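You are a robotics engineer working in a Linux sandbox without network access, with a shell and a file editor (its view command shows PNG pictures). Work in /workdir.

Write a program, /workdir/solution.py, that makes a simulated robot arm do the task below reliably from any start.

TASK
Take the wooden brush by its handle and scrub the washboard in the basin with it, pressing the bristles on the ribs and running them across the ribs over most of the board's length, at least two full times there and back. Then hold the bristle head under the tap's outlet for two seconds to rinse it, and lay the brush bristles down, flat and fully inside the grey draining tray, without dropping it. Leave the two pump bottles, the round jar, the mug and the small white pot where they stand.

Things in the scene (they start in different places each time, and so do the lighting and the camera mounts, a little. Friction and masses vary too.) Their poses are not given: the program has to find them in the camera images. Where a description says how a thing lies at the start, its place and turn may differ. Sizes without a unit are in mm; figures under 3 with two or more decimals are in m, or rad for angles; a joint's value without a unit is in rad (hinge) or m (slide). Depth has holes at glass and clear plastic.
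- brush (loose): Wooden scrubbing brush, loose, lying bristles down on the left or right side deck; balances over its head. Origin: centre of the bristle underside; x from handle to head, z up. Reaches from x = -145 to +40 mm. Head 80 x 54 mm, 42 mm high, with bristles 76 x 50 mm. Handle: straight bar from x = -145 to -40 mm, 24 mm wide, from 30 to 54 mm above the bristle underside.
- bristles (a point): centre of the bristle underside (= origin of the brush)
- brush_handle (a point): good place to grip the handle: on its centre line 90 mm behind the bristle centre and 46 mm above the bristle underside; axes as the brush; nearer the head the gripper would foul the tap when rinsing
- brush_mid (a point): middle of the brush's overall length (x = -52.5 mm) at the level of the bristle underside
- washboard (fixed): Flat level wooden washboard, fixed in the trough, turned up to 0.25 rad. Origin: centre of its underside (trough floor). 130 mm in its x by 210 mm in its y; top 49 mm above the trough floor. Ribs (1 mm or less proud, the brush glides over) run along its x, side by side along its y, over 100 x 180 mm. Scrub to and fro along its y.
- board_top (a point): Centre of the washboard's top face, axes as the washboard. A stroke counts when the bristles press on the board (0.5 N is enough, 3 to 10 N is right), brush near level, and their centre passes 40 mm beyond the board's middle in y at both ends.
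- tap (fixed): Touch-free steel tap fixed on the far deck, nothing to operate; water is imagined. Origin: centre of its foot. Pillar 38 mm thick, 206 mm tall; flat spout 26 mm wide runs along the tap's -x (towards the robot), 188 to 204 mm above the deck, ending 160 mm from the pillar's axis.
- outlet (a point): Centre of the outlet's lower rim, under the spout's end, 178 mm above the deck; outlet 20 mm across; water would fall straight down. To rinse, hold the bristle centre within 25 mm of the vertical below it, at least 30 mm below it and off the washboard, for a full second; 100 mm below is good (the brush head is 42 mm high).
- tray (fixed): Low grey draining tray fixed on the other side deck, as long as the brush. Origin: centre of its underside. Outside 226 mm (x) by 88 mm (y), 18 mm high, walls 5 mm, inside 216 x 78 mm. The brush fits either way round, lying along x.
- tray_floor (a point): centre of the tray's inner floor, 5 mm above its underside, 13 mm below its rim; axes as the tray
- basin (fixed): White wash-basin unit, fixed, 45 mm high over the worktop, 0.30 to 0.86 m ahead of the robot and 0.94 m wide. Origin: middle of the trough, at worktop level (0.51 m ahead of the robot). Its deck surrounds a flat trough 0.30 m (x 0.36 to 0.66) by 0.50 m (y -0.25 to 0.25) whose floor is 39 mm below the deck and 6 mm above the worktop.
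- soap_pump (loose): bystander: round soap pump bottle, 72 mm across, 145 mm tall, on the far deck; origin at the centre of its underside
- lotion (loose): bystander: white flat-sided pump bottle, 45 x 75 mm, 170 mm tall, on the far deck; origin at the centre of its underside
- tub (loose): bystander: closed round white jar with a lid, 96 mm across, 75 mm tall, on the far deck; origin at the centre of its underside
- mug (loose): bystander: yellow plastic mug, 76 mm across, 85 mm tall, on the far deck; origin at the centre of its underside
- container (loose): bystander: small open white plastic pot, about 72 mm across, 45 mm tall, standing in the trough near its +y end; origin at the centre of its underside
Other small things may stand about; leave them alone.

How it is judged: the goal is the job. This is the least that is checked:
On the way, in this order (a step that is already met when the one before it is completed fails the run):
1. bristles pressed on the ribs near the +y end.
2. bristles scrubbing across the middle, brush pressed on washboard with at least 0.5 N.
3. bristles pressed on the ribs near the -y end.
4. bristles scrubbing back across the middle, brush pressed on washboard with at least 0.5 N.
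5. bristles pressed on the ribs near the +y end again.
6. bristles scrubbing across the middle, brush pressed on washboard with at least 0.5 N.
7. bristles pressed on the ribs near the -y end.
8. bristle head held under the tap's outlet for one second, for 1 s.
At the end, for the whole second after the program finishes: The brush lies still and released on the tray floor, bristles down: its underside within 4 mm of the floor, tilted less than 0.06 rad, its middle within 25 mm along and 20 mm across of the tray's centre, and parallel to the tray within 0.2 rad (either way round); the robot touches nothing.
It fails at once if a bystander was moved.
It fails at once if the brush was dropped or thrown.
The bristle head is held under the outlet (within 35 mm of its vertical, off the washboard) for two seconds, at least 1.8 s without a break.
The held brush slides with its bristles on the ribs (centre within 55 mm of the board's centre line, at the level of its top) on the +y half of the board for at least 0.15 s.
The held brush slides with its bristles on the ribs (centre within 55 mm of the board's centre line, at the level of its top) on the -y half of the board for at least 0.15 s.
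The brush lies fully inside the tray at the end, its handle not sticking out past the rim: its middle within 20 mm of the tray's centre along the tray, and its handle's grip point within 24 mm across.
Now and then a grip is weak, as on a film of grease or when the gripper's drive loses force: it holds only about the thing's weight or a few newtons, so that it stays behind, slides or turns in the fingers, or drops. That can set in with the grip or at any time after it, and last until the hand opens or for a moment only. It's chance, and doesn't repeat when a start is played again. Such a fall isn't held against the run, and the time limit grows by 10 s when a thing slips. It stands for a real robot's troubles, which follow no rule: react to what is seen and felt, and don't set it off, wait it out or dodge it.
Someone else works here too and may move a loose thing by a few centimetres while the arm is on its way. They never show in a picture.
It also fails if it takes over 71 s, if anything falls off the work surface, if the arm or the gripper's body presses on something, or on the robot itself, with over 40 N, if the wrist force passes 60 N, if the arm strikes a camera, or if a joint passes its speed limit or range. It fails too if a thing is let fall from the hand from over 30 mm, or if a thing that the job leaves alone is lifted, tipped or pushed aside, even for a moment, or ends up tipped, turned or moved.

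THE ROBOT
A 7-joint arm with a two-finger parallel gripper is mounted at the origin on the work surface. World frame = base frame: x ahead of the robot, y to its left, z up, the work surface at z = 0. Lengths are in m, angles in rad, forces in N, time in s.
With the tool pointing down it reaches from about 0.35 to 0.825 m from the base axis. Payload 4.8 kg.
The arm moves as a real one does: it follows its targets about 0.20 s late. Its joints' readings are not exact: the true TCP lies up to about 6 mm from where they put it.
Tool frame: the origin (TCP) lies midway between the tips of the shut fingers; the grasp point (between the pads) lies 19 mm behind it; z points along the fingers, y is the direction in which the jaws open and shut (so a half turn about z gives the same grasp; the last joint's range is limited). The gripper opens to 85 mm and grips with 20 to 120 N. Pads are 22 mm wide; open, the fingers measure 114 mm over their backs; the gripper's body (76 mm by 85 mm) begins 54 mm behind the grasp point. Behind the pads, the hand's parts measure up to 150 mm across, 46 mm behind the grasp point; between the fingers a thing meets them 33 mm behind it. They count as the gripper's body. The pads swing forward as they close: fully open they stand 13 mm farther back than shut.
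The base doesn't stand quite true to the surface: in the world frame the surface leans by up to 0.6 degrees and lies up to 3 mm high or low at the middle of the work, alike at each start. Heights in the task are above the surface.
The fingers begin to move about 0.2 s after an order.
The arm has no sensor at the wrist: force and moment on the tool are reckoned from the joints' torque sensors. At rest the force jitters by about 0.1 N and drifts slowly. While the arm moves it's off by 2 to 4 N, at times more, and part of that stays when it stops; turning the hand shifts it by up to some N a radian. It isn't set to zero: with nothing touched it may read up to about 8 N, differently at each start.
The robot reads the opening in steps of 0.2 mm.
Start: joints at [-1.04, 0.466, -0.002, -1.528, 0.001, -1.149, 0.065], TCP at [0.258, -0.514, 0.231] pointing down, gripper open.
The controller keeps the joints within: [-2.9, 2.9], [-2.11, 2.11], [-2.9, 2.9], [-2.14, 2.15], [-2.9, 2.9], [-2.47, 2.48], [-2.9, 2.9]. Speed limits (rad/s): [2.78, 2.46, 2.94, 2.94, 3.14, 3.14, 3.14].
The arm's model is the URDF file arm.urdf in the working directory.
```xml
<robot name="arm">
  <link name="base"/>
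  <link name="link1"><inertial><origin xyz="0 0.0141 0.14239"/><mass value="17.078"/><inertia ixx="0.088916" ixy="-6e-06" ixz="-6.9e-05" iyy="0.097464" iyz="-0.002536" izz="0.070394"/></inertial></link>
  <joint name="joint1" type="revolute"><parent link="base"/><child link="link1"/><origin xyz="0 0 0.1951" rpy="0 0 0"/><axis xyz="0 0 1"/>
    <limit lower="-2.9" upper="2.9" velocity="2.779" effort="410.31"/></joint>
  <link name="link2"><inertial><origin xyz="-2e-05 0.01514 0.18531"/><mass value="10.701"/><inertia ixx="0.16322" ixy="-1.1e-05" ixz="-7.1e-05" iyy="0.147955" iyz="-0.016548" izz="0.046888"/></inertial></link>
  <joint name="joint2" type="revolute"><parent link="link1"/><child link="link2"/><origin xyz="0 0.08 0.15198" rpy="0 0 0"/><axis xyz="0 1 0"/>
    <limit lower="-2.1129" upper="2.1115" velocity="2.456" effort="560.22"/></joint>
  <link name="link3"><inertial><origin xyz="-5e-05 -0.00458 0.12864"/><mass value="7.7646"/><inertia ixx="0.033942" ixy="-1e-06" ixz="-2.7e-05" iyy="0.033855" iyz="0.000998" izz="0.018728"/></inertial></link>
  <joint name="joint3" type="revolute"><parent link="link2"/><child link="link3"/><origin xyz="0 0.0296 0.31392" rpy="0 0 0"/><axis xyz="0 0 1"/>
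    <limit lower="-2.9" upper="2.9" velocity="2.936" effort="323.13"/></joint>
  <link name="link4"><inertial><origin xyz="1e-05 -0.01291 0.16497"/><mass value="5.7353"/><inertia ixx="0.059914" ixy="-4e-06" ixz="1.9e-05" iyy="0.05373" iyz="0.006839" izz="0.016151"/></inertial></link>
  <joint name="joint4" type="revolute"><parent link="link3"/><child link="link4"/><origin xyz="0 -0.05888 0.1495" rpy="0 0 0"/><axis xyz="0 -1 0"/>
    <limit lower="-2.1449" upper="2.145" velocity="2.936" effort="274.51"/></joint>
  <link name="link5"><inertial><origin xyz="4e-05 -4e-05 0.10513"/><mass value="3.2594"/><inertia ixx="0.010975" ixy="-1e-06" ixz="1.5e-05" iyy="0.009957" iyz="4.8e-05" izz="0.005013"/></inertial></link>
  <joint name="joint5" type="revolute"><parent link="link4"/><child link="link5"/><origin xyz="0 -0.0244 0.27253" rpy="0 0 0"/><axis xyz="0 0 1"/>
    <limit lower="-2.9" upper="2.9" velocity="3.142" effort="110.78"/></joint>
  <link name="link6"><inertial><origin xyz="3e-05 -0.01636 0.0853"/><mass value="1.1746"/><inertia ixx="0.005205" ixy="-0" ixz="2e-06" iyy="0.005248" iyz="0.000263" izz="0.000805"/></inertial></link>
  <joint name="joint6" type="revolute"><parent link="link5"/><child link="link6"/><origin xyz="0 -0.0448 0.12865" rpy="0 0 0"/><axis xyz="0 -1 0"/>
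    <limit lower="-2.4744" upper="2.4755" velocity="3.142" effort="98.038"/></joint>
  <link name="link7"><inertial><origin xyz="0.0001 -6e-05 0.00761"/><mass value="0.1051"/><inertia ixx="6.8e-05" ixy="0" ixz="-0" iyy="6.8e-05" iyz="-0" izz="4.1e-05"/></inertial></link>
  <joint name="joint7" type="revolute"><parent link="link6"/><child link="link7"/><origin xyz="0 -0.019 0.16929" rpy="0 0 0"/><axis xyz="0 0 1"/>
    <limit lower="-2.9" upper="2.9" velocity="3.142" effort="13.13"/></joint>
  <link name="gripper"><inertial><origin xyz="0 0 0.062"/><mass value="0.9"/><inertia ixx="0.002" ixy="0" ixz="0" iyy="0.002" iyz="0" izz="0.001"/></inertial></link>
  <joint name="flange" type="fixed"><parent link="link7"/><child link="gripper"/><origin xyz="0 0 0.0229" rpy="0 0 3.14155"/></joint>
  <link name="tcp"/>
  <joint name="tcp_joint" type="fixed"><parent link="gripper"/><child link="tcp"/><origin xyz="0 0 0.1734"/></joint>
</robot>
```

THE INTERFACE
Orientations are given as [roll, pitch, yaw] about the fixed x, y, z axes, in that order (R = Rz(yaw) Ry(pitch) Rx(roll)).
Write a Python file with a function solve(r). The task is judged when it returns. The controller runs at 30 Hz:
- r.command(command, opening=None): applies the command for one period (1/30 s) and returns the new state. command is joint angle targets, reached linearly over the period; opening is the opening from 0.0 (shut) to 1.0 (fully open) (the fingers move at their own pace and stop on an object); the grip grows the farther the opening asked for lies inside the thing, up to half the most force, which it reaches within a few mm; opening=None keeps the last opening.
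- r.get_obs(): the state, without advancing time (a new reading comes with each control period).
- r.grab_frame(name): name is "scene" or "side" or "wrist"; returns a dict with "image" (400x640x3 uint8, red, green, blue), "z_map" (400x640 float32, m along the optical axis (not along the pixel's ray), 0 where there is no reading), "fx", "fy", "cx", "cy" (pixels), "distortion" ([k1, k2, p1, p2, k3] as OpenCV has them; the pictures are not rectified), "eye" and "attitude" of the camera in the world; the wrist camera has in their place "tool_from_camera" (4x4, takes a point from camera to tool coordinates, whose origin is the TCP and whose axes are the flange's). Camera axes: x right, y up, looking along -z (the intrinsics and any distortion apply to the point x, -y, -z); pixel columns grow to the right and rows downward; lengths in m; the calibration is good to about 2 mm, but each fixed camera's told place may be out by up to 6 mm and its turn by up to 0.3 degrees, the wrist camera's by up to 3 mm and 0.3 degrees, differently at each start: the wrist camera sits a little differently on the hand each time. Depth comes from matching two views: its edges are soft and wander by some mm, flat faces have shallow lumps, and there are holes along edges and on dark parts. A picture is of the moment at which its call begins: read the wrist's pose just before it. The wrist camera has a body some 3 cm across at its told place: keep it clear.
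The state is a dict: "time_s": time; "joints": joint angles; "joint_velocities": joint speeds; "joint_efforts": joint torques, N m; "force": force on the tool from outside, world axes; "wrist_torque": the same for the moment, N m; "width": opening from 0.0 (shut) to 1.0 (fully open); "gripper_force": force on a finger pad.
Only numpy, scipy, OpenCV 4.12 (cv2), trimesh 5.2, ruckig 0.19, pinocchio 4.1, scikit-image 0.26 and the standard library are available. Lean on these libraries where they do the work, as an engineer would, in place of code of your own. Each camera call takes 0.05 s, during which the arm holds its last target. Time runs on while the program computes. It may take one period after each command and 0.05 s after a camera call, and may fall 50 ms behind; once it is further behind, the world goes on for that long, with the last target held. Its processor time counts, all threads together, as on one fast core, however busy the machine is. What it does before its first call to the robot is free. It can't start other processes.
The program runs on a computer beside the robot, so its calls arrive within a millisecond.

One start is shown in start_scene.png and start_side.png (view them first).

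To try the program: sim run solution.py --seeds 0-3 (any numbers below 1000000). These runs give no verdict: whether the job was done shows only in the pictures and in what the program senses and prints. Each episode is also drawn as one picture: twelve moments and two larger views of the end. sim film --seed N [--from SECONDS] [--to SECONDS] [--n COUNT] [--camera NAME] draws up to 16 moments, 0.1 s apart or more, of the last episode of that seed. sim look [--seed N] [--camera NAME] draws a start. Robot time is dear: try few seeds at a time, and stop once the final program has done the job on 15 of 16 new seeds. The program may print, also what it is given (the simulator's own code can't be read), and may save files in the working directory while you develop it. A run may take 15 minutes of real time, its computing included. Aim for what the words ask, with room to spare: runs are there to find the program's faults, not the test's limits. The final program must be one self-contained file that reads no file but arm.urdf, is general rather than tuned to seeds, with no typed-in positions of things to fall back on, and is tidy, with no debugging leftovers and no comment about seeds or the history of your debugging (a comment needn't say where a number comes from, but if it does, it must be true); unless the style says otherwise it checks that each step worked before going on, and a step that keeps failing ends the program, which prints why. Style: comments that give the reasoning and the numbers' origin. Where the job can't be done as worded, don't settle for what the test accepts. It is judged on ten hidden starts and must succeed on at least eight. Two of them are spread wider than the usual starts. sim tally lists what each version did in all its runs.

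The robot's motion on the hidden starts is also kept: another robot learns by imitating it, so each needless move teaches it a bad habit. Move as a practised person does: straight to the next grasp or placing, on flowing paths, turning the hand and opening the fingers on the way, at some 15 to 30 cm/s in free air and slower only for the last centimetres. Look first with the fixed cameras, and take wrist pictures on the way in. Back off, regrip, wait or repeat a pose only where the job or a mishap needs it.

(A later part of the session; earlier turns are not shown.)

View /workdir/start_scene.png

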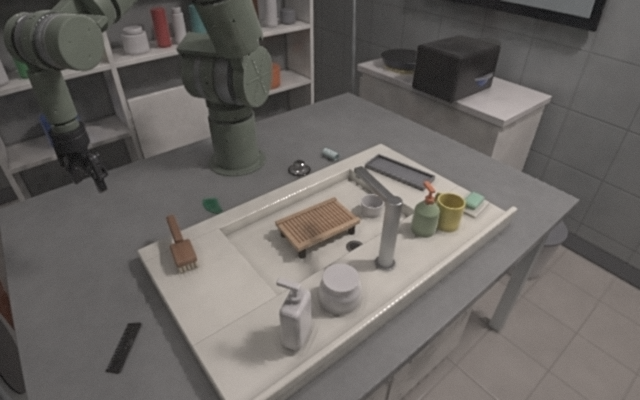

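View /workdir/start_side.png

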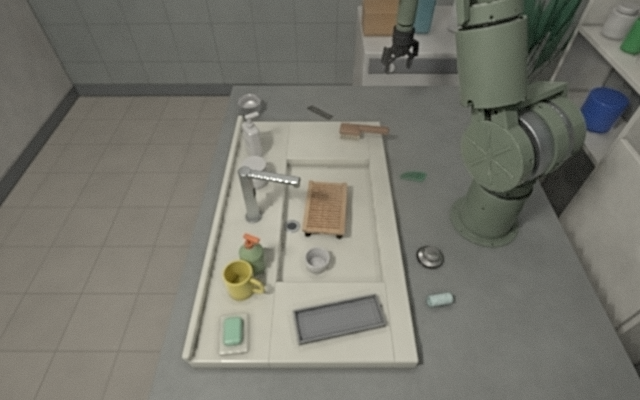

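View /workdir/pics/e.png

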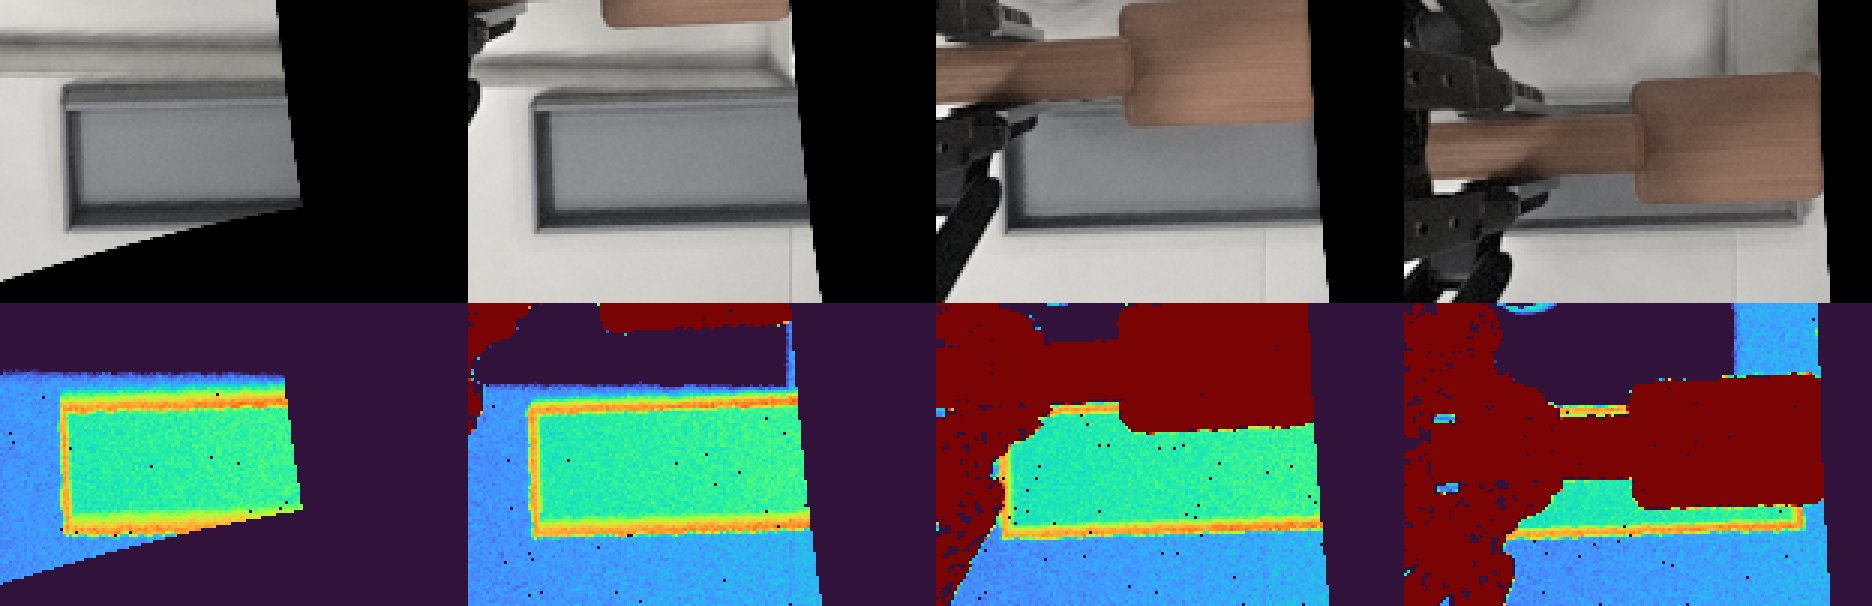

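```bash
cd /workdir; cat > solution.py <<'E'
"""Scrub the washboard with the brush, rinse the brush under the tap and lay it in the tray.

The fixed cameras find everything to about a centimetre. The wrist camera refines the brush, the
board's height and the tray on the way to them, which also cancels the arm's own pose error, and
it watches how the brush sits in the fingers. A brush that slips is put down and taken afresh.

Units are m, rad, N and s; poses are 4x4 matrices. "h" is a height above the basin's deck.
The hand's frame has its origin between the pads, z up the arm and x towards the wrist camera.
"""
import copy
from collections import deque

import cv2
import numpy as np
import pinocchio as pin
from scipy.optimize import least_squares
from scipy.spatial import cKDTree
from scipy.spatial.transform import Rotation

cv2.setNumThreads(1)                # the time of all threads counts against the program

# ---- From the task description ----
DT = 1 / 30
LAG = 0.2                           # the arm and the fingers follow their orders this late
FULL_OPENING = 0.085
GRASP_BEHIND_TCP = 0.019
DECK_Z = 0.045
BASIN_X, BASIN_HALF_Y = (0.30, 0.86), 0.47
TROUGH_X, TROUGH_HALF_Y = (0.36, 0.66), 0.25
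BOARD_SIZE, BOARD_TOP_H = np.array([0.130, 0.210]), 0.049 - 0.039
TRAY_SIZE, TRAY_WALL, TRAY_RIM_H, TRAY_FLOOR_H = np.array([0.226, 0.088]), 0.005, 0.018, 0.005
SPOUT_LENGTH, SPOUT_WIDTH, SPOUT_H, PILLAR_RADIUS = 0.160, 0.026, (0.188, 0.204), 0.019
OUTLET_REACH, OUTLET_H = SPOUT_LENGTH - 0.010, 0.178        # 20 mm across, under the spout's end
BRUSH_MID = np.array([-0.0525, 0.0, 0.0])
BRUSH_TOE = np.array([0.038, 0.0, 0.0])                     # front edge of the bristles
BRUSH_GRIP = np.array([-0.090, 0.0, 0.045])
HANDLE_WIDTH = 0.024
# The brush's wood as boxes (centre, half size). The bristles' length is not given; in the
# pictures they make up about half of the head's 42 mm.
BRUSH_BOXES = [(np.array([0.0, 0.0, 0.032]), np.array([0.040, 0.027, 0.010])),
               (np.array([-0.0925, 0.0, 0.042]), np.array([0.0525, 0.012, 0.012]))]
# Balls (x, y, z, radius) around the camera, finger links, gripper body and wrist, in the hand's
# frame, and around the brush's head, in its own.
HAND_BALLS = np.array([[0.071, 0, 0.124, 0.022], [0, 0.045, 0.046, 0.03], [0, -0.045, 0.046, 0.03],
                       [0, 0, 0.08, 0.045], [0, 0, 0.13, 0.045], [0, 0, 0.19, 0.05]])
HEAD_BALLS = np.array([[0.018, 0, 0.021, 0.036], [-0.018, 0, 0.021, 0.036]])

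# ---- Choices ----
CELL = 0.002                        # of the top-down maps; about one pixel of the fixed cameras
TRAVEL_SPEED, NEAR_SPEED, TURN_SPEED = 0.28, 0.17, 1.0
RAMP = 0.4                          # time to gain or lose speed, and to round a corner
CARRY_H = OUTLET_H - 0.095          # bristles' height for rinsing; carrying there keeps paths level
RINSE_TIME = 2.3                    # the two seconds asked, and time for the arm to come to rest
TAP_ROOM, BYSTANDER_ROOM = 0.02, 0.04       # more for things that someone may shift
# Measured: with the bristles' rear edge down the contact gives 23 N per mm, too stiff for an arm
# that tracks to 1 or 2 mm. On their front edge the brush springs in the pads at 3.5 N per mm and
# yields at about 8 N. So the brush is held 3 degrees toe down whenever it meets something.
TOE_DOWN, TOE_STIFFNESS = 0.055, 3500.0
PRESS_FORCE = 5.5                   # inside the 3 to 10 N asked, and short of yielding
PRESS_RATE = 4.0                    # 1/s; the force loop's bandwidth, below 1 / LAG to stay stable
STROKE_END, STROKE_SPEED = 0.066, 0.14      # the 50 mm bristles then sweep all 180 mm of ribs
ROUND_TRIPS = 2
BUMP_FORCE = 28.0                   # well over the reading's error, well under the 40 N allowed
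MAX_MISHAPS = 4


class Failure(Exception):
    """The job cannot go on; the message says why."""


class Mishap(Exception):
    """A step went wrong in a way that a fresh look and a fresh grip may mend."""


# ----------------------------------------- Geometry -----------------------------------------

def pose(xyz, rpy=(0.0, 0.0, 0.0)):
    return pin.SE3(pin.rpy.rpyToMatrix(*map(float, rpy)), np.array(xyz, float)).homogeneous


def rpy_of(T):
    return pin.rpy.matrixToRpy(T[:3, :3])


def inv(T):
    return np.linalg.inv(T)


def apply(T, points):
    return np.asarray(points) @ T[:3, :3].T + T[:3, 3]


def raised(T, dz):
    return pose((0, 0, dz)) @ T


def pitched(T, angle, about):
    """T turned head down about a point of its own."""
    return T @ pose(about, (0, angle, 0)) @ pose(-about)


def tilt(T):
    return np.arccos(np.clip(T[2, 2], -1, 1))


def box_distance(points, half):
    """Signed distance to a box about the origin, in any number of dimensions."""
    d = np.abs(points) - half
    return np.linalg.norm(np.maximum(d, 0), axis=-1) + np.minimum(d.max(axis=-1), 0)


def brush_distance(points):
    """Signed distance from points in the brush's frame to its wood, edges rounded by 4 mm."""
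    return np.minimum(*(box_distance(points - centre, half - 0.004)
                        for centre, half in BRUSH_BOXES)) - 0.004


HAND_TO_TOOL = pose((0, 0, -GRASP_BEHIND_TCP), (np.pi, 0, 0))


# ------------------------------------------ Seeing ------------------------------------------

class View:
    """One colour and depth picture, placed in the world. A wrist picture needs the hand's pose."""

    def __init__(self, frame, hand=None):
        camera = (pose(frame["eye"], frame["attitude"]) if hand is None
                  else hand @ HAND_TO_TOOL @ frame["tool_from_camera"])
        self.hand = hand
        self.camera = camera @ np.diag([1.0, -1.0, -1.0, 1.0])      # to OpenCV's camera axes
        self.K = np.array([[frame["fx"], 0, frame["cx"]], [0, frame["fy"], frame["cy"]], [0, 0, 1]])
        self.distortion = np.asarray(frame["distortion"], float)
        self.rgb, self.depth = frame["image"], frame["z_map"]
        self.deck = None                                            # plane z = deck . (x, y, 1)
        # The room is mostly white and grey, so its near-neutral pixels show the light's tint.
        tints = self.chroma(self.rgb[::10, ::10]).reshape(-1, 2)
        neutral = tints[(abs(tints) < 0.15).all(1)]
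        self.tint = np.median(neutral, axis=0) if len(neutral) else np.zeros(2)

    @staticmethod
    def chroma(rgb):
        """log(R/G) and log(G/B), which do not depend on how bright the light is."""
        return -np.diff(np.log(rgb.astype(np.float32) + 4), axis=-1)

    def is_wood(self, rgb):
        """Measured log(R/G): deck about 0, wood 0.12 to 0.4. The yellow mug lacks blue far more."""
        red, yellow = np.moveaxis(self.chroma(rgb) - self.tint, -1, 0)
        return (red > 0.08) & (yellow < 1.7 * red) & (yellow > -0.05) & (rgb[..., 0] > 28)

    def points(self, step, wood_only=False):
        """World points of every step-th pixel, less those smeared across a depth edge."""
        depth = np.ascontiguousarray(self.depth[::step, ::step])
        square = np.ones((3, 3), np.uint8)
        spread = cv2.dilate(depth, square) - cv2.erode(np.where(depth > 0, depth, 9.0), square)
        # Six pixel widths of depth over two pixels would be a face seen at over 70 degrees.
        keep = (depth > 0) & (spread < 0.004 + 6 * step * depth / self.K[0, 0])
        if wood_only:
            keep &= self.is_wood(self.rgb[::step, ::step])
        rows, cols = np.nonzero(keep)
        if not len(rows):
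            return np.zeros((0, 3))
        pixels = step * np.stack([cols, rows], -1).astype(np.float32)
        rays = cv2.undistortPoints(pixels[:, None], self.K, self.distortion)[:, 0]
        return apply(self.camera, np.c_[rays, np.ones(len(rays))] * depth[keep][:, None])

    def height(self, points):
        return points[:, 2] - points[:, :2] @ self.deck[:2] - self.deck[2]

    def fit_deck(self):
        """A fixed camera's told pose is some mm out, so its heights count from its own deck."""
        x, y, z = self.points(3).T
        on_deck = ((x > BASIN_X[0]) & (x < BASIN_X[1]) & (abs(y) < BASIN_HALF_Y)
                   & ((x > TROUGH_X[1]) | (abs(y) > TROUGH_HALF_Y)) & (abs(z - DECK_Z) < 0.025))
        if on_deck.sum() < 100:
            raise Mishap("the basin's deck is not in view")
        A, z = np.c_[x, y, np.ones(len(x))][on_deck], z[on_deck]
        self.deck = np.array([0.0, 0.0, np.median(z)])
        for band in (0.010, 0.006, 0.004, 0.004):                   # the depth's lumps are 2 mm rms
            near = abs(z - A @ self.deck) < band
            self.deck = np.linalg.lstsq(A[near], z[near], rcond=None)[0]

    def slice(self, area, h):
        """The picture projected on the level h over area = (x0, x1, y0, y1); columns run along x.

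        Returns the colours and how far above that level the seen surface lies (nan: no reading).
        """
        x0, x1, y0, y1 = area
        size = (round((x1 - x0) / CELL) + 1, round((y1 - y0) / CELL) + 1)
        grid = np.array([[CELL, 0, x0], [0, CELL, y0], [0, 0, 1.0]])
        world = np.vstack([grid[:2], (self.deck + [0, 0, h]) @ grid, grid[2]])
        H = (inv(self.camera) @ world)[:3]                          # cell -> camera coordinates
        u, v = cv2.initUndistortRectifyMap(self.K, self.distortion, inv(H), np.eye(3), size,
                                           cv2.CV_32FC1)
        seen = cv2.remap(self.depth, u, v, cv2.INTER_NEAREST)
        level = H[2, 0] * np.arange(size[0]) + H[2, 1] * np.arange(size[1])[:, None] + H[2, 2]
        above = (1 - seen / level) * (self.height(self.camera[None, :3, 3])[0] - h)
        return cv2.remap(self.rgb, u, v, cv2.INTER_LINEAR), np.where(seen > 0, above, np.nan)


def match(name, evidence, area, weight, radius, max_yaw):
    """The (x, y, yaw) at which a template best fits a top-down map of evidence from -1 to 1.

    weight(points) gives the template in the thing's own frame; it is zero beyond radius.
    """
    n = round(radius / CELL)
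    cells = CELL * np.stack(np.meshgrid(np.arange(-n, n + 1), np.arange(-n, n + 1)), -1)
    template = weight(cells).astype(np.float32)
    evidence = evidence.astype(np.float32)

    def fit(yaw):
        turn = cv2.getRotationMatrix2D((n, n), -np.degrees(yaw), 1.0)
        scores = cv2.filter2D(evidence, -1, cv2.warpAffine(template, turn, template.shape),
                              borderType=cv2.BORDER_CONSTANT)
        _, score, _, (col, row) = cv2.minMaxLoc(scores)
        return score, area[0] + CELL * col, area[2] + CELL * row, yaw

    best = max(map(fit, np.arange(-max_yaw, max_yaw + 0.01, 0.1)))
    for step in (0.05, 0.025, 0.012):
        best = max(best, fit(best[3] - step), fit(best[3] + step))
    if best[0] < 0.12 * np.abs(template).sum():                     # true fits score 0.3 to 0.9
        raise Mishap(f"the {name} was not found")
    return best[1:]


def rectangle(size, inside, band):
    """Template of a rectangle: the band inside its edge counts for it, the one outside against."""
    def weight(cells):
        d = box_distance(cells, size / 2)
        return np.where(d < -band, inside, np.clip(-d / CELL, -1, 1) * (d < band))
    return weight, np.hypot(*size) / 2 + band


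def find_board(views):
    area = (*TROUGH_X, -TROUGH_HALF_Y, TROUGH_HALF_Y)
    evidence = 0.0
    for view in views:
        # 5 mm under the top, so that the board's sides widen its outline evenly.
        rgb, above = view.slice(area, BOARD_TOP_H - 0.005)
        evidence += np.where(above > 0.03, 0.0, np.where(view.is_wood(rgb), 1.0, -1.0)) / len(views)
    return match("washboard", evidence, area, *rectangle(BOARD_SIZE, 0.3, 0.012), 0.4)


def find_tray(views, side):
    """The tray is darker than the white deck. Glare can whiten its floor but not its walls."""
    area = (BASIN_X[0] - 0.04, BASIN_X[1] - 0.04,
            *sorted([side * (TROUGH_HALF_Y - 0.04), side * (BASIN_HALF_Y + 0.04)]))
    wider_than_tray = np.ones((round(1.4 * TRAY_SIZE[1] / CELL),) * 2, np.uint8)
    evidence = 0.0
    for view in views:
        # Only the tray's footprint looks dark both at the level of its foot and of its rim.
        levels = []
        for h in (0.0, TRAY_RIM_H):
            rgb, above = view.slice(area, h)
            hidden, off_deck = ~rgb.any(-1) | (above + h > 0.032), above + h < -0.015
            shade = np.log(cv2.cvtColor(rgb, cv2.COLOR_RGB2GRAY).astype(np.float32) + 4)
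            deck = cv2.morphologyEx(np.where(hidden, 0, shade), cv2.MORPH_CLOSE, wider_than_tray)
            dark = np.clip((deck - shade - 0.25) / 0.15, -1, 1)     # its floor reads about 0.4
            levels.append(np.where(hidden, 0.0, np.where(off_deck, -1.0, dark)))
        evidence += np.minimum(*levels) / len(views)
    return match("tray", evidence, area, *rectangle(TRAY_SIZE, 0.15, 0.008), 0.8)


def find_tap(views):
    """The spout and the pillar's cap are the only things 0.2 m above the deck."""
    area = (TROUGH_X[0] + 0.08, BASIN_X[1], -TROUGH_HALF_Y, TROUGH_HALF_Y)
    evidence = 0.0
    for view in views:
        above = view.slice(area, SPOUT_H[1] - 0.006)[1]
        evidence += np.where(abs(above) < 0.025, 1.0, np.where(above < 0, -1.0, 0.0)) / len(views)
    axis = (SPOUT_LENGTH - PILLAR_RADIUS) / 2                       # from the outline's middle

    def weight(cells):
        spout = box_distance(cells - [axis - SPOUT_LENGTH / 2, 0],
                             np.array([SPOUT_LENGTH, SPOUT_WIDTH]) / 2)
        d = np.minimum(spout, np.linalg.norm(cells - [axis, 0], axis=-1) - PILLAR_RADIUS)
        return np.clip(-d / 0.006, -1, 1) * (d < 0.014)

    x, y, yaw = match("tap", evidence, area, weight, 0.11, 0.7)
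    return x + axis * np.cos(yaw), y + axis * np.sin(yaw), yaw


def refine_tray(view, tray):
    """The tray floor's pose from its rim, which wrist depth shows sharply; None if hidden."""
    points = apply(inv(tray), view.points(2))
    inside = box_distance(points[:, :2], TRAY_SIZE / 2)
    floor = points[(inside < -0.018) & (abs(points[:, 2]) < 0.016)]
    if len(floor) < 150:
        return None
    # The level that counts is where the bristles will stand: the floor's far half, if seen.
    level = np.median(floor[floor[:, 0] >= np.median(floor[:, 0]), 2])
    rim_height = TRAY_RIM_H - TRAY_FLOOR_H
    rim = points[(abs(inside) < 0.025) & (abs(points[:, 2] - level - rim_height) < 0.005)]
    if len(rim) < 80:
        return None
    rim = rim[::len(rim) // 400 + 1]

    def residuals(v):
        local = apply(inv(pose((v[0], v[1], 0), (0, 0, 10 * v[2]))), rim)[:, :2]
        # The faint pull to the earlier pose settles the length if neither end is in view.
        return np.r_[box_distance(local, (TRAY_SIZE - TRAY_WALL) / 2), 0.2 * v]

    fit = least_squares(residuals, np.zeros(3), loss="soft_l1", f_scale=0.002, x_scale=0.01,
                        ftol=1e-3, max_nfev=20)
    if np.mean(abs(fit.fun) < 0.005) < 0.7:
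        return None
    return tray @ pose((*fit.x[:2], level), (0, 0, 10 * fit.x[2]))


def fit_brush(points, guesses, free, noise):
    """Fit the brush to wood points, moving it along the free ones of its own x y z roll pitch yaw.

    The guesses are tried until one fits nearly all points. Returns None if none fits well.
    """
    if len(points) < 60:
        return None
    points = points[::len(points) // 300 + 1]

    def shift(values):
        six = np.zeros(6)
        six[free] = values
        # Turns are about the middle of the wood, and scaled to what they move a point 0.1 m away.
        centre = BRUSH_MID + [0, 0, 0.04]
        return pose(centre + six[:3], 10 * six[3:]) @ pose(-centre)

    def residuals(values, local):
        local = apply(inv(shift(values)), local)
        # Flat tops could slide a little within the outline; a weak pull centres them sideways.
        return np.r_[brush_distance(local), 0.05 * local[:, 1], 0.1 * values]

    best, best_share = None, 0.75
    for guess in guesses:
        fit = least_squares(residuals, np.zeros(len(free)), args=(apply(inv(guess), points),),
                            loss="soft_l1", f_scale=noise, x_scale=0.01, ftol=1e-3, max_nfev=20)
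        share = np.mean(abs(fit.fun[:len(points)]) < 2 * noise)
        if share > best_share:
            best, best_share = guess @ shift(fit.x), share
        if share > 0.93:
            break
    return best


def largest_cluster(points):
    """The largest group of points that hang together, seen from above, over gaps of up to 2 cm."""
    if not len(points):
        return points
    cells = ((points[:, :2] - points[:, :2].min(0)) / 0.008).astype(int)
    grid = np.zeros(cells.max(0) + 1, np.uint8)
    grid[tuple(cells.T)] = 1
    labels = cv2.connectedComponents(cv2.dilate(grid, np.ones((2, 2), np.uint8)))[1][tuple(cells.T)]
    return points[labels == np.bincount(labels).argmax()]


def brush_guesses(points):
    """Upright brush poses along the points' long axis, head away from the robot first."""
    centre = points.mean(0)
    axis = np.linalg.eigh(np.cov(points.T))[1][:, -1]
    centre += axis * np.percentile((points - centre) @ axis, [1, 99]).mean()
    for x, y, z in (axis * np.sign(axis[0]), -axis * np.sign(axis[0])):
        # The handle's top is 12 mm above the head's, which tilts the points' axis by 0.1 rad.
        pitch = -np.arcsin(z) - 0.1
        yield (pose(centre, (0, pitch * (abs(pitch) > 0.1), np.arctan2(y, x)))
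               @ pose(-BRUSH_MID - [0, 0, 0.044]))


# ------------------------------------------ Moving ------------------------------------------

class Path:
    """The hand's motion as a sum of straight legs in (x, y, z, roll, pitch, yaw, elbow swivel).

    Each leg gains speed while the one before it loses speed, which rounds the corners, and a
    correction is one more leg laid over those under way.
    """

    def __init__(self, start):
        self.start, self.legs, self.now = np.array(start), [], 0.0

    @property
    def goal(self):
        return self.start + sum(change for *_, change in self.legs)

    @property
    def remaining(self):
        return max([0.0] + [begin + span + ramp - self.now for begin, span, ramp, _ in self.legs])

    def at(self, t):
        def covered(t, ramp):       # distance after t when the speed rises smoothly to 1 over ramp
            u = np.clip(t / ramp, 0, 1)
            return ramp * (u ** 3 - u ** 4 / 2) + np.maximum(t - ramp, 0)

        place = self.start + np.zeros(np.shape(t) + (7,))
        for begin, span, ramp, change in self.legs:
            done = (covered(t - begin, ramp) - covered(t - begin - span, ramp)) / span
            place += np.multiply.outer(done, change)
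        return place

    def add(self, hand, speed, ramp=RAMP, at_once=False, swivel=0.0):
        """Add a leg that ends at a hand pose: after the last leg, or at once as a correction."""
        self.start = self.start + sum(leg[3] for leg in self.legs if sum(leg[:3]) <= self.now)
        self.legs = [leg for leg in self.legs if sum(leg[:3]) > self.now]
        old = self.goal
        change = np.r_[hand[:3, 3], rpy_of(hand), min(old[6], swivel)] - old
        for u in (0.5, 0.75, 1.0):
            change[6] = min(change[6], (swivel_needed(old + u * change) - old[6]) / u)
        span = max(np.linalg.norm(change[:3]) / speed, abs(change[3:]).max() / TURN_SPEED, ramp)
        begin = max([self.now] + [leg[0] + leg[1] for leg in self.legs if not at_once])
        self.legs.append((begin, span, ramp, change))


def swivel_needed(place):
    """Joint 3's angle that lets the wrist come this near the base with the elbow in its range.

    From the URDF: shoulder 0.347 m up, wrist 0.347 m above the pads, and at least 0.435 m between
    them with the elbow at 2.1 rad. Turning joint 3 back gains 0.10 to 0.13 m per radian.
    """
    wrist = apply(pose(place[:3], place[3:6]), [0, 0, 0.347]) - [0, 0, 0.347]
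    nearest = np.sqrt(max(0.435 ** 2 - wrist[2] ** 2, 0)) + 0.008
    return np.clip((np.hypot(*wrist[:2]) - nearest) / 0.11, -1.4, 0.0)


class Arm:
    """Follows a Path by inverse kinematics, and stops on a bump or on losing its hold."""

    def __init__(self, robot):
        self.robot = robot
        self.model = pin.buildModelFromUrdf("arm.urdf")
        self.data = self.model.createData()
        self.tcp = self.model.getFrameId("tcp")
        self.state = robot.get_obs()
        self.target = np.array(self.state["joints"])
        self.rest_force = np.array(self.state["force"])
        self.lifts = deque([self.rest_force[2]], maxlen=10)         # recent upward force readings
        self.opening = 1.0
        self.watch_grip = False
        hand = self.hand
        self.path = Path(np.r_[hand[:3, 3], rpy_of(hand), self.target[2]])

    def tool_at(self, joints):
        pin.framesForwardKinematics(self.model, self.data, np.asarray(joints))
        return self.data.oMf[self.tcp].copy()

    @property
    def hand(self):
        return self.tool_at(self.state["joints"]).homogeneous @ inv(HAND_TO_TOOL)

    @property
    def width(self):
        return self.state["width"] * FULL_OPENING

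    def has_handle(self):
        return abs(self.width - HANDLE_WIDTH) < 0.006

    def grips_firmly(self):
        return self.has_handle() and self.state["gripper_force"] > 30       # 60 N when sound

    def upward_force(self, periods):
        return np.mean(list(self.lifts)[-periods:])

    def joints_for(self, place):
        """Newton steps on six joints from the last target; joint 3 is the path's elbow swivel."""
        goal = pin.SE3(pose(place[:3], place[3:6]) @ HAND_TO_TOOL)
        joints, six = self.target.copy(), [0, 1, 3, 4, 5, 6]
        joints[2] = place[6]
        for _ in range(10):
            error = pin.log6(self.tool_at(joints).actInv(goal)).vector
            if np.linalg.norm(error) < 1e-5:
                break
            J = pin.computeFrameJacobian(self.model, self.data, joints, self.tcp)[:, six]
            joints[six] += np.linalg.solve(J.T @ J + 1e-5 * np.eye(6), J.T @ error)
        if (np.any(abs(joints) > self.model.upperPositionLimit - 0.01)
                or np.any(abs(joints - self.target) > 0.9 * DT * self.model.velocityLimit)):
            raise Failure("the path leaves the arm's reach")
        return joints

    def step(self, rise=0.0):
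        """One control period along the path, which is first shifted up by rise."""
        self.path.start[2] += rise
        self.path.now += DT
        self.target = self.joints_for(self.path.at(self.path.now))
        before = np.linalg.norm(self.state["force"] - self.rest_force)
        self.state = self.robot.command(self.target, self.opening)
        self.lifts.append(self.state["force"][2])
        # Only a force that has just passed the limit stops the arm, so that it can back away.
        if before <= BUMP_FORCE < np.linalg.norm(self.state["force"] - self.rest_force):
            raise Mishap("the hand bumped into something")
        if self.watch_grip and not self.grips_firmly():
            raise Mishap("the grip gave way")

    def run(self, until=0.0):
        """Follow the path until only so many seconds of it remain."""
        while self.path.remaining > until + 1e-6:
            self.step()

    def run_for(self, seconds):
        for _ in range(round(seconds / DT)):
            self.step()

    def halt(self):
        """Drop the rest of the path and stay where the hand is now, not where it was sent."""
        sent = self.path.at(self.path.now)
        self.path = Path(sent)
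        self.path.start[:3] += np.clip(self.hand[:3, 3] - sent[:3], -0.004, 0.004)

    def look(self):
        self.state = self.robot.get_obs()
        hand = self.hand
        return View(self.robot.grab_frame("wrist"), hand)


# ------------------------------------------ The job ------------------------------------------

class Job:
    def __init__(self, robot):
        self.robot, self.arm = robot, Arm(robot)
        self.deck = None                        # plane z = deck . (x, y, 1)
        self.board = self.tray = None           # centres of the board's top and the tray's floor
        self.outlet = None                      # on the deck, under the outlet
        self.brush = self.home = None           # where the brush lies, and where it lay at first
        self.obstacles = []                     # (points as a tree, room to keep from them)
        self.grip = None                        # the hand's intended pose in the brush's frame
        self.held = None                        # the brush's seen pose in the hand's frame
        self.scrub_x = None                     # the strokes' line in the board's frame
        self.round_trips, self.rinsed = 0, False

    def run(self):
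        """Work through the steps; after a mishap, go on from the first that is not yet done."""
        mishap = None
        for _ in range(MAX_MISHAPS + 1):
            try:
                if self.grip is None:
                    self.survey()
                elif self.recover():
                    return
                if self.held is None:
                    self.pick()
                if self.round_trips < ROUND_TRIPS:
                    self.scrub()
                if not self.rinsed:
                    self.rinse()
                self.lay()
                return
            except Mishap as error:
                mishap = error
                print(f"{self.arm.state['time_s']:.1f} s: {mishap}")
        raise Failure(f"too many mishaps, the last: {mishap}")

    # ---- Looking and planning ----

    def on_deck(self, x, y, yaw, h):
        return pose((x, y, self.deck @ [x, y, 1] + h), (0, 0, yaw))

    def at_carry_height(self, brush):
        return self.on_deck(*brush[:2, 3], rpy_of(brush)[2], CARRY_H)

    def fixed_views(self):
        views = [View(self.robot.grab_frame(name)) for name in ("scene", "side")]
        for view in views:
            view.fit_deck()
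        return views

    def merged(self, views, step, wood_only=False):
        """Points of the fixed views, each view levelled to the common deck plane."""
        clouds = [view.points(step, wood_only) for view in views]
        for view, points in zip(views, clouds):
            points[:, 2] = view.height(points) + points[:, :2] @ self.deck[:2] + self.deck[2]
        return np.vstack(clouds)

    def loose_wood(self, points):
        """Of the wood points, those that are not the board's; a brush on it is 20 mm higher."""
        local = apply(inv(self.board), points)
        return points[(box_distance(local[:, :2], BOARD_SIZE / 2) > 0.014) | (local[:, 2] > 0.014)]

    def brush_in_fixed_views(self, views, free):
        wood = self.loose_wood(self.merged(views, 1, wood_only=True))
        # Near the basin, and lower than the soap bottle's orange pump.
        wood = largest_cluster(wood[(abs(wood[:, 0] - 0.5) < 0.35) & (abs(wood[:, 1]) < 0.6)
                                    & (wood[:, 2] > 0.01) & (wood[:, 2] < DECK_Z + 0.095)])
        return fit_brush(wood, brush_guesses(wood), free, 0.004)

    def brush_in_wrist_view(self, view, expected, reach):
        """The lying brush, if it is seen within reach of where it is expected."""
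        wood = self.loose_wood(view.points(3, wood_only=True))
        wood = largest_cluster(wood[brush_distance(apply(inv(expected), wood)) < reach])
        if len(wood) < 250:                     # the whole brush gives 700 points from 0.25 m
            return None
        brush = fit_brush(wood, [expected, *brush_guesses(wood)], range(6), 0.0015)
        if brush is not None and tilt(brush) < 0.05:                # it lies flat; the rest is noise
            brush = pose(apply(brush, BRUSH_GRIP), (0, 0, rpy_of(brush)[2])) @ pose(-BRUSH_GRIP)
        return brush

    def survey(self):
        views = self.fixed_views()
        self.deck = np.mean([view.deck for view in views], axis=0)
        self.board = self.on_deck(*find_board(views), BOARD_TOP_H)
        self.brush = self.home = self.brush_in_fixed_views(views, [0, 1, 2, 5])
        if self.brush is None:
            raise Mishap("the brush was not found")
        self.tray = self.on_deck(*find_tray(views, -np.sign(self.brush[1, 3])), TRAY_FLOOR_H)
        tap = self.on_deck(*find_tap(views), 0.0)
        self.outlet = tap @ pose((-OUTLET_REACH, 0, 0))

        # The thin spout is blurred in the depth pictures, so its known shape stands in for it.
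        spout = np.stack(np.meshgrid(np.linspace(-SPOUT_LENGTH, 0, 20),
                                     np.linspace(-0.5, 0.5, 3) * SPOUT_WIDTH,
                                     (OUTLET_H, *SPOUT_H)), -1).reshape(-1, 3)
        # Whatever else stands tall on the basin is a bystander; the arm starts beside the basin.
        points = self.merged(views, 2)
        h = points[:, 2] - DECK_Z
        points = points[(h > 0.035) & (h < 0.18) & (points[:, 0] > TROUGH_X[0] + 0.04)
                        & (points[:, 0] < BASIN_X[1]) & (abs(points[:, 1]) < BASIN_HALF_Y)]
        by_tap = apply(inv(tap), points)
        points = points[(brush_distance(apply(inv(self.brush), points)) > 0.025)
                        & ((abs(by_tap[:, 1]) > 0.07) | (by_tap[:, 0] > -0.04))]
        self.obstacles = [(cKDTree(apply(tap, spout)), TAP_ROOM), (cKDTree(points), BYSTANDER_ROOM)]
        self.plan_grip()

    def plan_grip(self):
        """Lean the hand back on the handle as far as its camera needs to clear the spout.

        While scrubbing the camera is level with the spout and nearly over the bristles. A board
        near the tap is also scrubbed towards its near edge: the ribs are 24 mm wider than the
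        bristles. The least lean, 7 degrees, brings the whole head into the camera's view.
        """
        for lean, self.scrub_x in zip(np.linspace(0.12, 0.48, 13), np.linspace(-0.004, -0.016, 13)):
            grip = pose(BRUSH_GRIP, (0, -lean, 0))
            hands = [self.on_board(y, 0.0) @ grip for y in np.linspace(-1, 1, 7) * STROKE_END]
            if self.crowding(np.array(hands), HAND_BALLS).max() == 0:
                break
        self.grip = grip

    def on_board(self, y, height):
        """The brush's scrubbing pose, its toe so high above the board."""
        return pitched(self.board @ pose((self.scrub_x, y, height)), TOE_DOWN, BRUSH_TOE)

    def crowding(self, hands, balls):
        """For each hand pose, by how much the balls intrude on the room kept from obstacles."""
        centres = np.einsum("nij,bj->nbi", hands[:, :3, :3], balls[:, :3]) + hands[:, None, :3, 3]
        worst = np.zeros(len(hands))
        for tree, room in self.obstacles:
            distance = tree.query(centres, distance_upper_bound=room + balls[:, 3].max())[0]
            worst = np.maximum(worst, (room + balls[:, 3] - distance).max(axis=1))
        return worst

    def travel(self, hand, swivel=0.0):
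        """Add the way to a hand pose: straight, or bent round obstacles and the arm's own base."""
        balls = HAND_BALLS
        if self.held is not None:
            balls = np.vstack([balls, np.c_[apply(self.held, HEAD_BALLS[:, :3]), HEAD_BALLS[:, 3]]])
        start = self.arm.path.goal
        change = np.r_[hand[:3, 3], rpy_of(hand)] - start[:6]
        # Nearer the base than about 0.42 m the elbow has to swing out (see swivel_needed).
        least_radius = min(0.42, np.hypot(*start[:2]), np.hypot(*hand[:2, 3])) - 0.02

        def way(share, aside):
            path = copy.deepcopy(self.arm.path)
            if aside:
                via = start[:6] + share * change
                path.add(pose(via[:3] + [aside, 0, 0], via[3:]), TRAVEL_SPEED, swivel=share * swivel)
            path.add(hand, TRAVEL_SPEED, swivel=swivel)
            places = path.at(path.now + np.arange(0, path.remaining, 0.08))
            hands = np.tile(np.eye(4), (len(places), 1, 1))
            hands[:, :3, :3] = Rotation.from_euler("xyz", places[:, 3:6]).as_matrix()
            hands[:, :3, 3] = places[:, :3]
            intrusion = np.maximum(self.crowding(hands, balls),
                                   least_radius - np.hypot(*places[:, :2].T))
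            # Intruding by 1 cm for a quarter of a second is worth a detour of 0.2 s.
            return path.remaining + 700 * np.sum(intrusion ** 2), intrusion.max(), path

        ways = [way(0, 0)]
        if ways[0][1] > 0.003:
            ways += [way(share, aside) for share in (0.3, 0.5, 0.7)
                     for aside in (-0.12, -0.08, -0.05, -0.025, 0.04, 0.08, 0.12)]
        self.arm.path = min(ways, key=lambda found: found[0])[2]

    # ---- Holding the brush ----

    def see_held(self, view):
        """The brush's pose in the hand; the pads leave it free only to slide and to pitch."""
        wood = apply(inv(view.hand), self.loose_wood(view.points(4, wood_only=True)))
        wood = wood[(abs(wood[:, 1]) < 0.04) & (np.linalg.norm(wood, axis=1) < 0.17)]
        guesses = [pose((0, 0, 0), (0, droop, 0)) @ self.held for droop in (0, 0.35, 0.7, -0.3, 1.1)]
        return fit_brush(wood, guesses, [0, 1, 2, 4], 0.0015)

    def sits_well(self, held):
        """Pressing may turn the brush by up to TOE_DOWN; much more than that is a slip."""
        if held is None:
            return False
        grip = inv(held)
        return (abs(rpy_of(grip)[1] - rpy_of(self.grip)[1]) < 0.13
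                and np.all(abs(grip[:3, 3] - BRUSH_GRIP) < [0.015, 0.008, 0.008]))

    def check_hold(self):
        """Take a wrist picture, see that the brush is still well held, and return the picture."""
        view = self.arm.look()
        held = self.see_held(view)
        if not self.sits_well(held):
            raise Mishap("the brush slipped in the fingers")
        self.held = held
        return view

    def hand_for(self, brush):
        return brush @ inv(self.held)

    def carry(self, until):
        """Follow the path until so much of it remains, with a look at the brush on a long way."""
        if self.arm.path.remaining - until > 1.2:
            self.arm.run((self.arm.path.remaining + until) / 2)
            self.check_hold()
        self.arm.run(until)

    def grasp_pose(self):
        """The hand on the handle. On a brush that fell askew it stays nearly upright."""
        hand = self.brush @ self.grip
        roll, pitch, yaw = rpy_of(hand)
        if abs(roll) > 0.7:
            raise Failure("the brush has fallen over and cannot be taken bristles down")
        return pose(hand[:3, 3], (roll, np.clip(pitch, rpy_of(self.grip)[1] - 0.1, 0.0), yaw))

    def pick(self):
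        arm = self.arm
        hand = self.grasp_pose()
        offset = apply(inv(hand), arm.hand[:3, 3])
        if np.hypot(*offset[:2]) > 0.025:                           # not already over the handle
            arm.opening = 1.0
            # From 70 mm up the fingertips clear the handle while the corner is rounded.
            self.travel(hand @ pose((0, 0, 0.07)))
        arm.path.add(hand, NEAR_SPEED)
        # The brush may be moved at any time: look early, from above it, and just before closing.
        seen = False
        for until in (1.3, 0.65, 0.1):
            if arm.path.remaining < until:
                continue
            arm.run(until)
            brush = self.brush_in_wrist_view(arm.look(), self.brush, 0.07)
            seen = brush is not None
            if seen:
                self.brush = brush
                hand = self.grasp_pose()
                if np.linalg.norm(hand[:3, 3] - arm.path.goal[:3]) > 0.003 or until > 0.1:
                    arm.path.add(hand, NEAR_SPEED, ramp=0.25, at_once=True)
        if not seen:
            raise Mishap("the brush is not where it was")
        arm.run(0.1)                            # the fingers take 0.6 s to reach the handle
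        arm.opening = 0.0
        self.held = inv(hand) @ self.brush
        if tilt(self.brush) < 0.05 and abs(self.brush[1, 3]) > TROUGH_HALF_Y and not self.rinsed:
            self.home = self.brush
        for _ in range(round(1.2 / DT)):
            arm.step()
            if arm.grips_firmly():
                break
        else:
            raise Mishap("the fingers did not take firm hold of the handle")
        arm.step()
        arm.watch_grip = True

    def take_to(self, brush, swivel=0.0):
        """Lift the brush to carrying height, see that it came along, and head for a pose there."""
        arm = self.arm
        place = arm.path.goal
        now = pose(place[:3], place[3:6]) @ self.held
        lift = self.at_carry_height(now)[2, 3] - now[2, 3]
        if lift > 0.01:
            arm.path.add(raised(self.hand_for(now), lift), TRAVEL_SPEED)
        self.travel(self.hand_for(brush), swivel)
        if lift > 0.01:
            arm.run_for(0.55)                   # some 30 mm up, and not yet moving sideways
            self.check_hold()

    # ---- Scrubbing ----

    def scrub(self):
        arm = self.arm
        ends = [self.hand_for(self.on_board(y, 0.0)) for y in (STROKE_END, 0.0, -STROKE_END)]
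        swivel = min(swivel_needed(np.r_[end[:3, 3], rpy_of(end)]) for end in ends)
        self.take_to(self.on_board(STROKE_END, 0.055), swivel)
        self.carry(until=RAMP)
        self.measure_board(self.check_hold())
        arm.path.add(self.hand_for(self.on_board(STROKE_END, 0.004)), NEAR_SPEED)
        arm.run()
        # The reading's error shifts with every move, so take its zero in the last free moments.
        zero = arm.upward_force(8)
        landing = arm.path.goal[2] - 0.004

        def press():
            """One period with the height servoed to the pressing force; returns that force."""
            force = arm.upward_force(2) - zero
            arm.step(rise=np.clip(force - PRESS_FORCE, -7, 7) / TOE_STIFFNESS * PRESS_RATE * DT)
            if arm.path.goal[2] < landing - 0.012:
                raise Mishap("the brush gives way instead of pressing")
            return force

        while press() < PRESS_FORCE / 2:
            pass
        for _ in range(ROUND_TRIPS + 3):
            there, back = (self.stroke(way, press) for way in (-1, 1))
            self.round_trips += there and back
            if self.round_trips == ROUND_TRIPS:
                return
        raise Failure("the bristles keep losing touch with the board")

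    def measure_board(self, view):
        local = apply(inv(self.board), view.points(4, wood_only=True))
        top = local[(box_distance(local[:, :2], BOARD_SIZE / 2) < -0.02) & (abs(local[:, 2]) < 0.02)]
        if len(top) < 50:
            raise Mishap("the washboard is not where it was seen")
        self.board = raised(self.board, np.median(top[:, 2]))

    def stroke(self, way, press):
        """One stroke along the board's y; true if it pressed over the middle and at its end."""
        arm = self.arm
        place = arm.path.goal
        arm.path.add(pose(place[:3] + way * 2 * STROKE_END * self.board[:3, 1], place[3:6]),
                     STROKE_SPEED, ramp=0.35)
        felt = []
        while arm.path.remaining > 0:
            force = press()
            felt.append((way * (inv(self.board) @ arm.hand @ self.held)[1, 3], force))
        self.check_hold()
        y, force = np.array(felt).T
        # 2 N of reading is clear of its noise; a stroke counts from 40 mm beyond the middle.
        return all(part.any() and force[part].mean() > 2.0 for part in (abs(y) < 0.02, y > 0.042))

    # ---- Rinsing and laying down ----

    def rinse(self):
        arm = self.arm
        # Half way round from the board's heading to the tray's, so the hand turns as it goes.
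        yaw = (rpy_of(self.board)[2] + rpy_of(self.tray)[2]) / 2
        target = self.on_deck(*self.outlet[:2, 3], yaw, CARRY_H)
        self.take_to(target)
        self.carry(until=0.0)
        since = arm.state["time_s"]
        while arm.state["time_s"] - since < RINSE_TIME - 0.1:
            arm.run_for(0.3)
            bristles = (self.check_hold().hand @ self.held)[:3, 3]
            if np.linalg.norm(bristles - target[:3, 3]) > 0.012:
                raise Mishap("the bristles are not under the outlet")
        self.rinsed = True

    def in_tray(self):
        return self.tray @ pose(-BRUSH_MID)

    def lay(self):
        arm = self.arm
        self.take_to(raised(self.in_tray(), 0.06))
        # Look while the tray is still beside the brush; from above, the brush hides its rim.
        self.carry(until=0.6)
        for _ in range(4):
            tray = refine_tray(self.check_hold(), self.tray)
            if tray is not None:
                break
            arm.run_for(0.15)
        else:
            raise Mishap("the tray's rim was not seen")
        self.tray = tray
        arm.path.add(self.hand_for(raised(self.in_tray(), 0.06)), NEAR_SPEED, at_once=True)
        # Half the scrubbing tilt softens the touch and leaves the heel only 2 mm to settle.
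        flat = pitched(self.in_tray(), TOE_DOWN / 2, BRUSH_TOE)
        arm.path.add(self.hand_for(raised(flat, 0.005)), NEAR_SPEED)
        arm.run(0.25)
        self.check_hold()
        arm.run()
        zero = arm.upward_force(8)
        for _ in range(round(0.014 / 0.012 / DT)):                  # 14 mm at 12 mm/s
            arm.step(rise=-0.012 * DT)
            if arm.upward_force(2) - zero > 2.5:
                break
        else:
            raise Mishap("the bristles did not meet the tray's floor")
        self.release()
        if not self.lies_in_tray(self.withdraw()):
            raise Mishap("the brush does not lie right in the tray")

    def release(self):
        """Open to 55 mm: free of the handle, and narrow among the things around."""
        arm = self.arm
        self.brush = arm.hand @ self.held
        arm.watch_grip, arm.opening, self.held = False, 0.055 / FULL_OPENING, None
        for _ in range(round(1.0 / DT)):
            arm.step()
            if arm.width > HANDLE_WIDTH + 0.008:
                return
        raise Mishap("the fingers did not open")

    def withdraw(self):
        """Rise clear of the brush and take a picture of it from there."""
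        arm = self.arm
        place = arm.path.goal
        arm.path.add(raised(pose(place[:3], place[3:6]), 0.08), TRAVEL_SPEED)
        arm.run()
        return arm.look()

    def lies_in_tray(self, view):
        """True if the brush is flat on the tray's floor with its handle inside the rim."""
        brush, tray = self.brush_in_wrist_view(view, self.brush, 0.07), refine_tray(view, self.tray)
        if brush is None:
            return False
        self.brush, self.tray = brush, self.tray if tray is None else tray
        local = inv(self.tray) @ brush
        # The brush is 31 mm shorter than the tray inside; on the rim it would be 13 mm high.
        return (tilt(local) < 0.08 and abs(local[2, 3]) < 0.007
                and abs(apply(local, BRUSH_MID)[0]) < 0.016
                and abs(apply(local, BRUSH_GRIP)[1]) < 0.02)

    # ---- Mending a mishap ----

    def recover(self):
        """Get back to a well held brush, or to a known lying one; true if that ends the job."""
        arm = self.arm
        arm.watch_grip = False
        arm.halt()
        arm.run_for(LAG)
        if self.held is not None:
            held = self.see_held(arm.look()) if arm.has_handle() else None
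            if arm.grips_firmly() and self.sits_well(held):
                self.held, arm.watch_grip = held, True
                return False
            if held is not None:
                self.held = held
                self.put_down()
            self.release()
            if held is not None and not self.rinsed:
                # The open hand is still around the handle and can take it again from here.
                arm.run_for(LAG)
                brush = self.brush_in_wrist_view(arm.look(), self.brush, 0.07)
                if brush is not None:
                    self.brush = brush
                    return False
        self.search()
        return self.rinsed and self.lies_in_tray(arm.look())

    def put_down(self):
        """Stand a brush that has turned in the fingers on the nearest flat place."""
        arm = self.arm
        grip = inv(self.held)
        droop = rpy_of(self.grip)[1] - rpy_of(grip)[1]
        here = arm.hand @ inv(pose(grip[:3, 3], rpy_of(self.grip)))     # the brush, were it level
        room = BOARD_SIZE / 2 - 0.04                                    # keeps the head on the board
        spots = [self.board @ pose((*np.clip((inv(self.board) @ here)[:2, 3], -room, room), 0)),
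                 self.home] + [self.in_tray()] * self.rinsed
        spot = min(spots, key=lambda T: np.linalg.norm((T - here)[:2, 3]))
        upright = rpy_of(spot @ self.grip)

        def hand_with(angle):
            edge = BRUSH_TOE if angle > 0 else -BRUSH_TOE
            return pose(apply(pitched(spot, angle, edge), grip[:3, 3]), upright)

        if np.linalg.norm((spot - here)[:2, 3]) > 0.03:
            # High enough for a head that hangs straight down, 135 mm from the pads.
            above = hand_with(droop)
            above[2, 3] = spot[2, 3] + 0.15
            arm.path.add(raised(arm.hand, above[2, 3] - arm.hand[2, 3]), NEAR_SPEED)
            self.travel(above)
        # Touch with the lowest edge, then swing the handle down about it until the brush is flat.
        for angle in np.linspace(droop, min(droop, 0), 1 + int(max(droop, 0) / 0.3 + 0.9)):
            arm.path.add(hand_with(angle), 0.1, ramp=0.25)
        zero = arm.rest_force[2]
        while arm.path.remaining > 0 and arm.upward_force(2) - zero < 16 and arm.has_handle():
            arm.step()
        if arm.path.remaining > 0:
            arm.halt()
        elif arm.has_handle():
            self.held = inv(hand_with(min(droop, 0))) @ spot

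    def search(self):
        """Rise with the hand open and find the brush, by the wrist camera or else the fixed ones."""
        arm = self.arm
        arm.opening = 1.0
        place = arm.path.goal
        above = pose((*place[:2], max(place[2], DECK_Z + 0.17)), (0, rpy_of(self.grip)[1], place[5]))
        arm.path.add(above, NEAR_SPEED)
        arm.run()
        arm.run_for(LAG)
        brush = self.brush_in_wrist_view(arm.look(), self.brush, 0.3)
        if brush is None:
            brush = self.brush_in_fixed_views(self.fixed_views(), range(6))
        if brush is None:
            raise Mishap("the brush was not found")
        self.brush = brush


def solve(r):
    try:
        Job(r).run()
    except Failure as failure:
        print(f"Stopped: {failure}")
E
cat > dev/t4.py <<'E'
import sys;sys.path.insert(0,'.')
from solution import *
import solution,pickle,glob,time
np.set_printoptions(precision=3,suppress=True,linewidth=170)
class Stub:
    def __init__(s,c):s.c=c;s.o=dict(c['obs']);s.Q=[]
    def get_obs(s):return s.o
    def grab_frame(s,n):return s.c[n]
    def command(s,q,o):s.o=dict(s.o,joints=q,time_s=s.o['time_s']+DT);s.Q.append(q);return s.o
ims=[]
for fn in sorted(glob.glob('data/cap_*.pkl')):
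    r=Stub(pickle.load(open(fn,'rb')));j=Job(r);t=time.process_time();j.survey();t=time.process_time()-t
    a=j.arm;j.check_hold=lambda:None;ts=[]
    def T(f,*x):
        t=time.process_time();f(*x);ts.append(1e3*(time.process_time()-t))
    h=j.grasp_pose();T(j.travel,h@pose((0,0,.07)));a.path.add(h,NEAR_SPEED);a.run();j.held=inv(j.grip);n0=len(r.Q)
    ends=[j.hand_for(j.on_board(y,0)) for y in(STROKE_END,0,-STROKE_END)];sw=min(swivel_needed(np.r_[e[:3,3],rpy_of(e)]) for e in ends)
    T(j.take_to,j.on_board(STROKE_END,.055),sw);a.path.add(ends[0],NEAR_SPEED);a.path.add(ends[2],.14);a.path.add(ends[0],.14);a.run()
    T(j.take_to,j.on_deck(*j.outlet[:2,3],0,CARRY_H));a.run();T(j.take_to,raised(j.in_tray(),.06));a.path.add(j.hand_for(j.in_tray()),.17);a.run()
    Q=np.array(r.Q);H=np.array([a.tool_at(q).homogeneous@inv(HAND_TO_TOOL) for q in Q])
    balls=np.vstack([HAND_BALLS,np.c_[apply(j.held,HEAD_BALLS[:,:3]),HEAD_BALLS[:,3]]]);ob=j.obstacles;cl=[]
    for tr,_ in ob:
        j.obstacles=[(tr,.1)];cl.append(.1-j.crowding(H[n0:],balls).max())
    print(fn[-6:-4],'%.2f'%t,np.array(ts).round(),'lean %.2f'%rpy_of(j.grip)[1],'q3 %.2f q4 %.2f'%(Q[:,2].min(),Q[:,3].min()),'clear',np.array(cl),'T %.1f'%r.o['time_s'],'brush',j.brush[:3,3],'%.2f'%rpy_of(j.brush)[2],j.tray[:2,3],j.board[:2,3])
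    im=np.full((360,480,3),255,np.uint8);px=lambda p:np.c_[(.6-p[:,1])*400,(.95-p[:,0])*400].astype(np.int32)
    for (tr,_),c in zip(ob,((255,0,0),(0,0,0))):
        p=px(tr.data);im[p[:,1],p[:,0]]=c
    cv2.polylines(im,[px(H[:,:3,3])],False,(0,0,255));cv2.polylines(im,[px((H[n0:]@j.held)[:,:3,3])],False,(0,160,0));ims.append(im)
cv2.imwrite('pics/e.png',np.vstack([np.hstack(ims[i:i+4]) for i in range(0,12,4)]))
E
OMP_NUM_THREADS=1 python dev/t4.py
```

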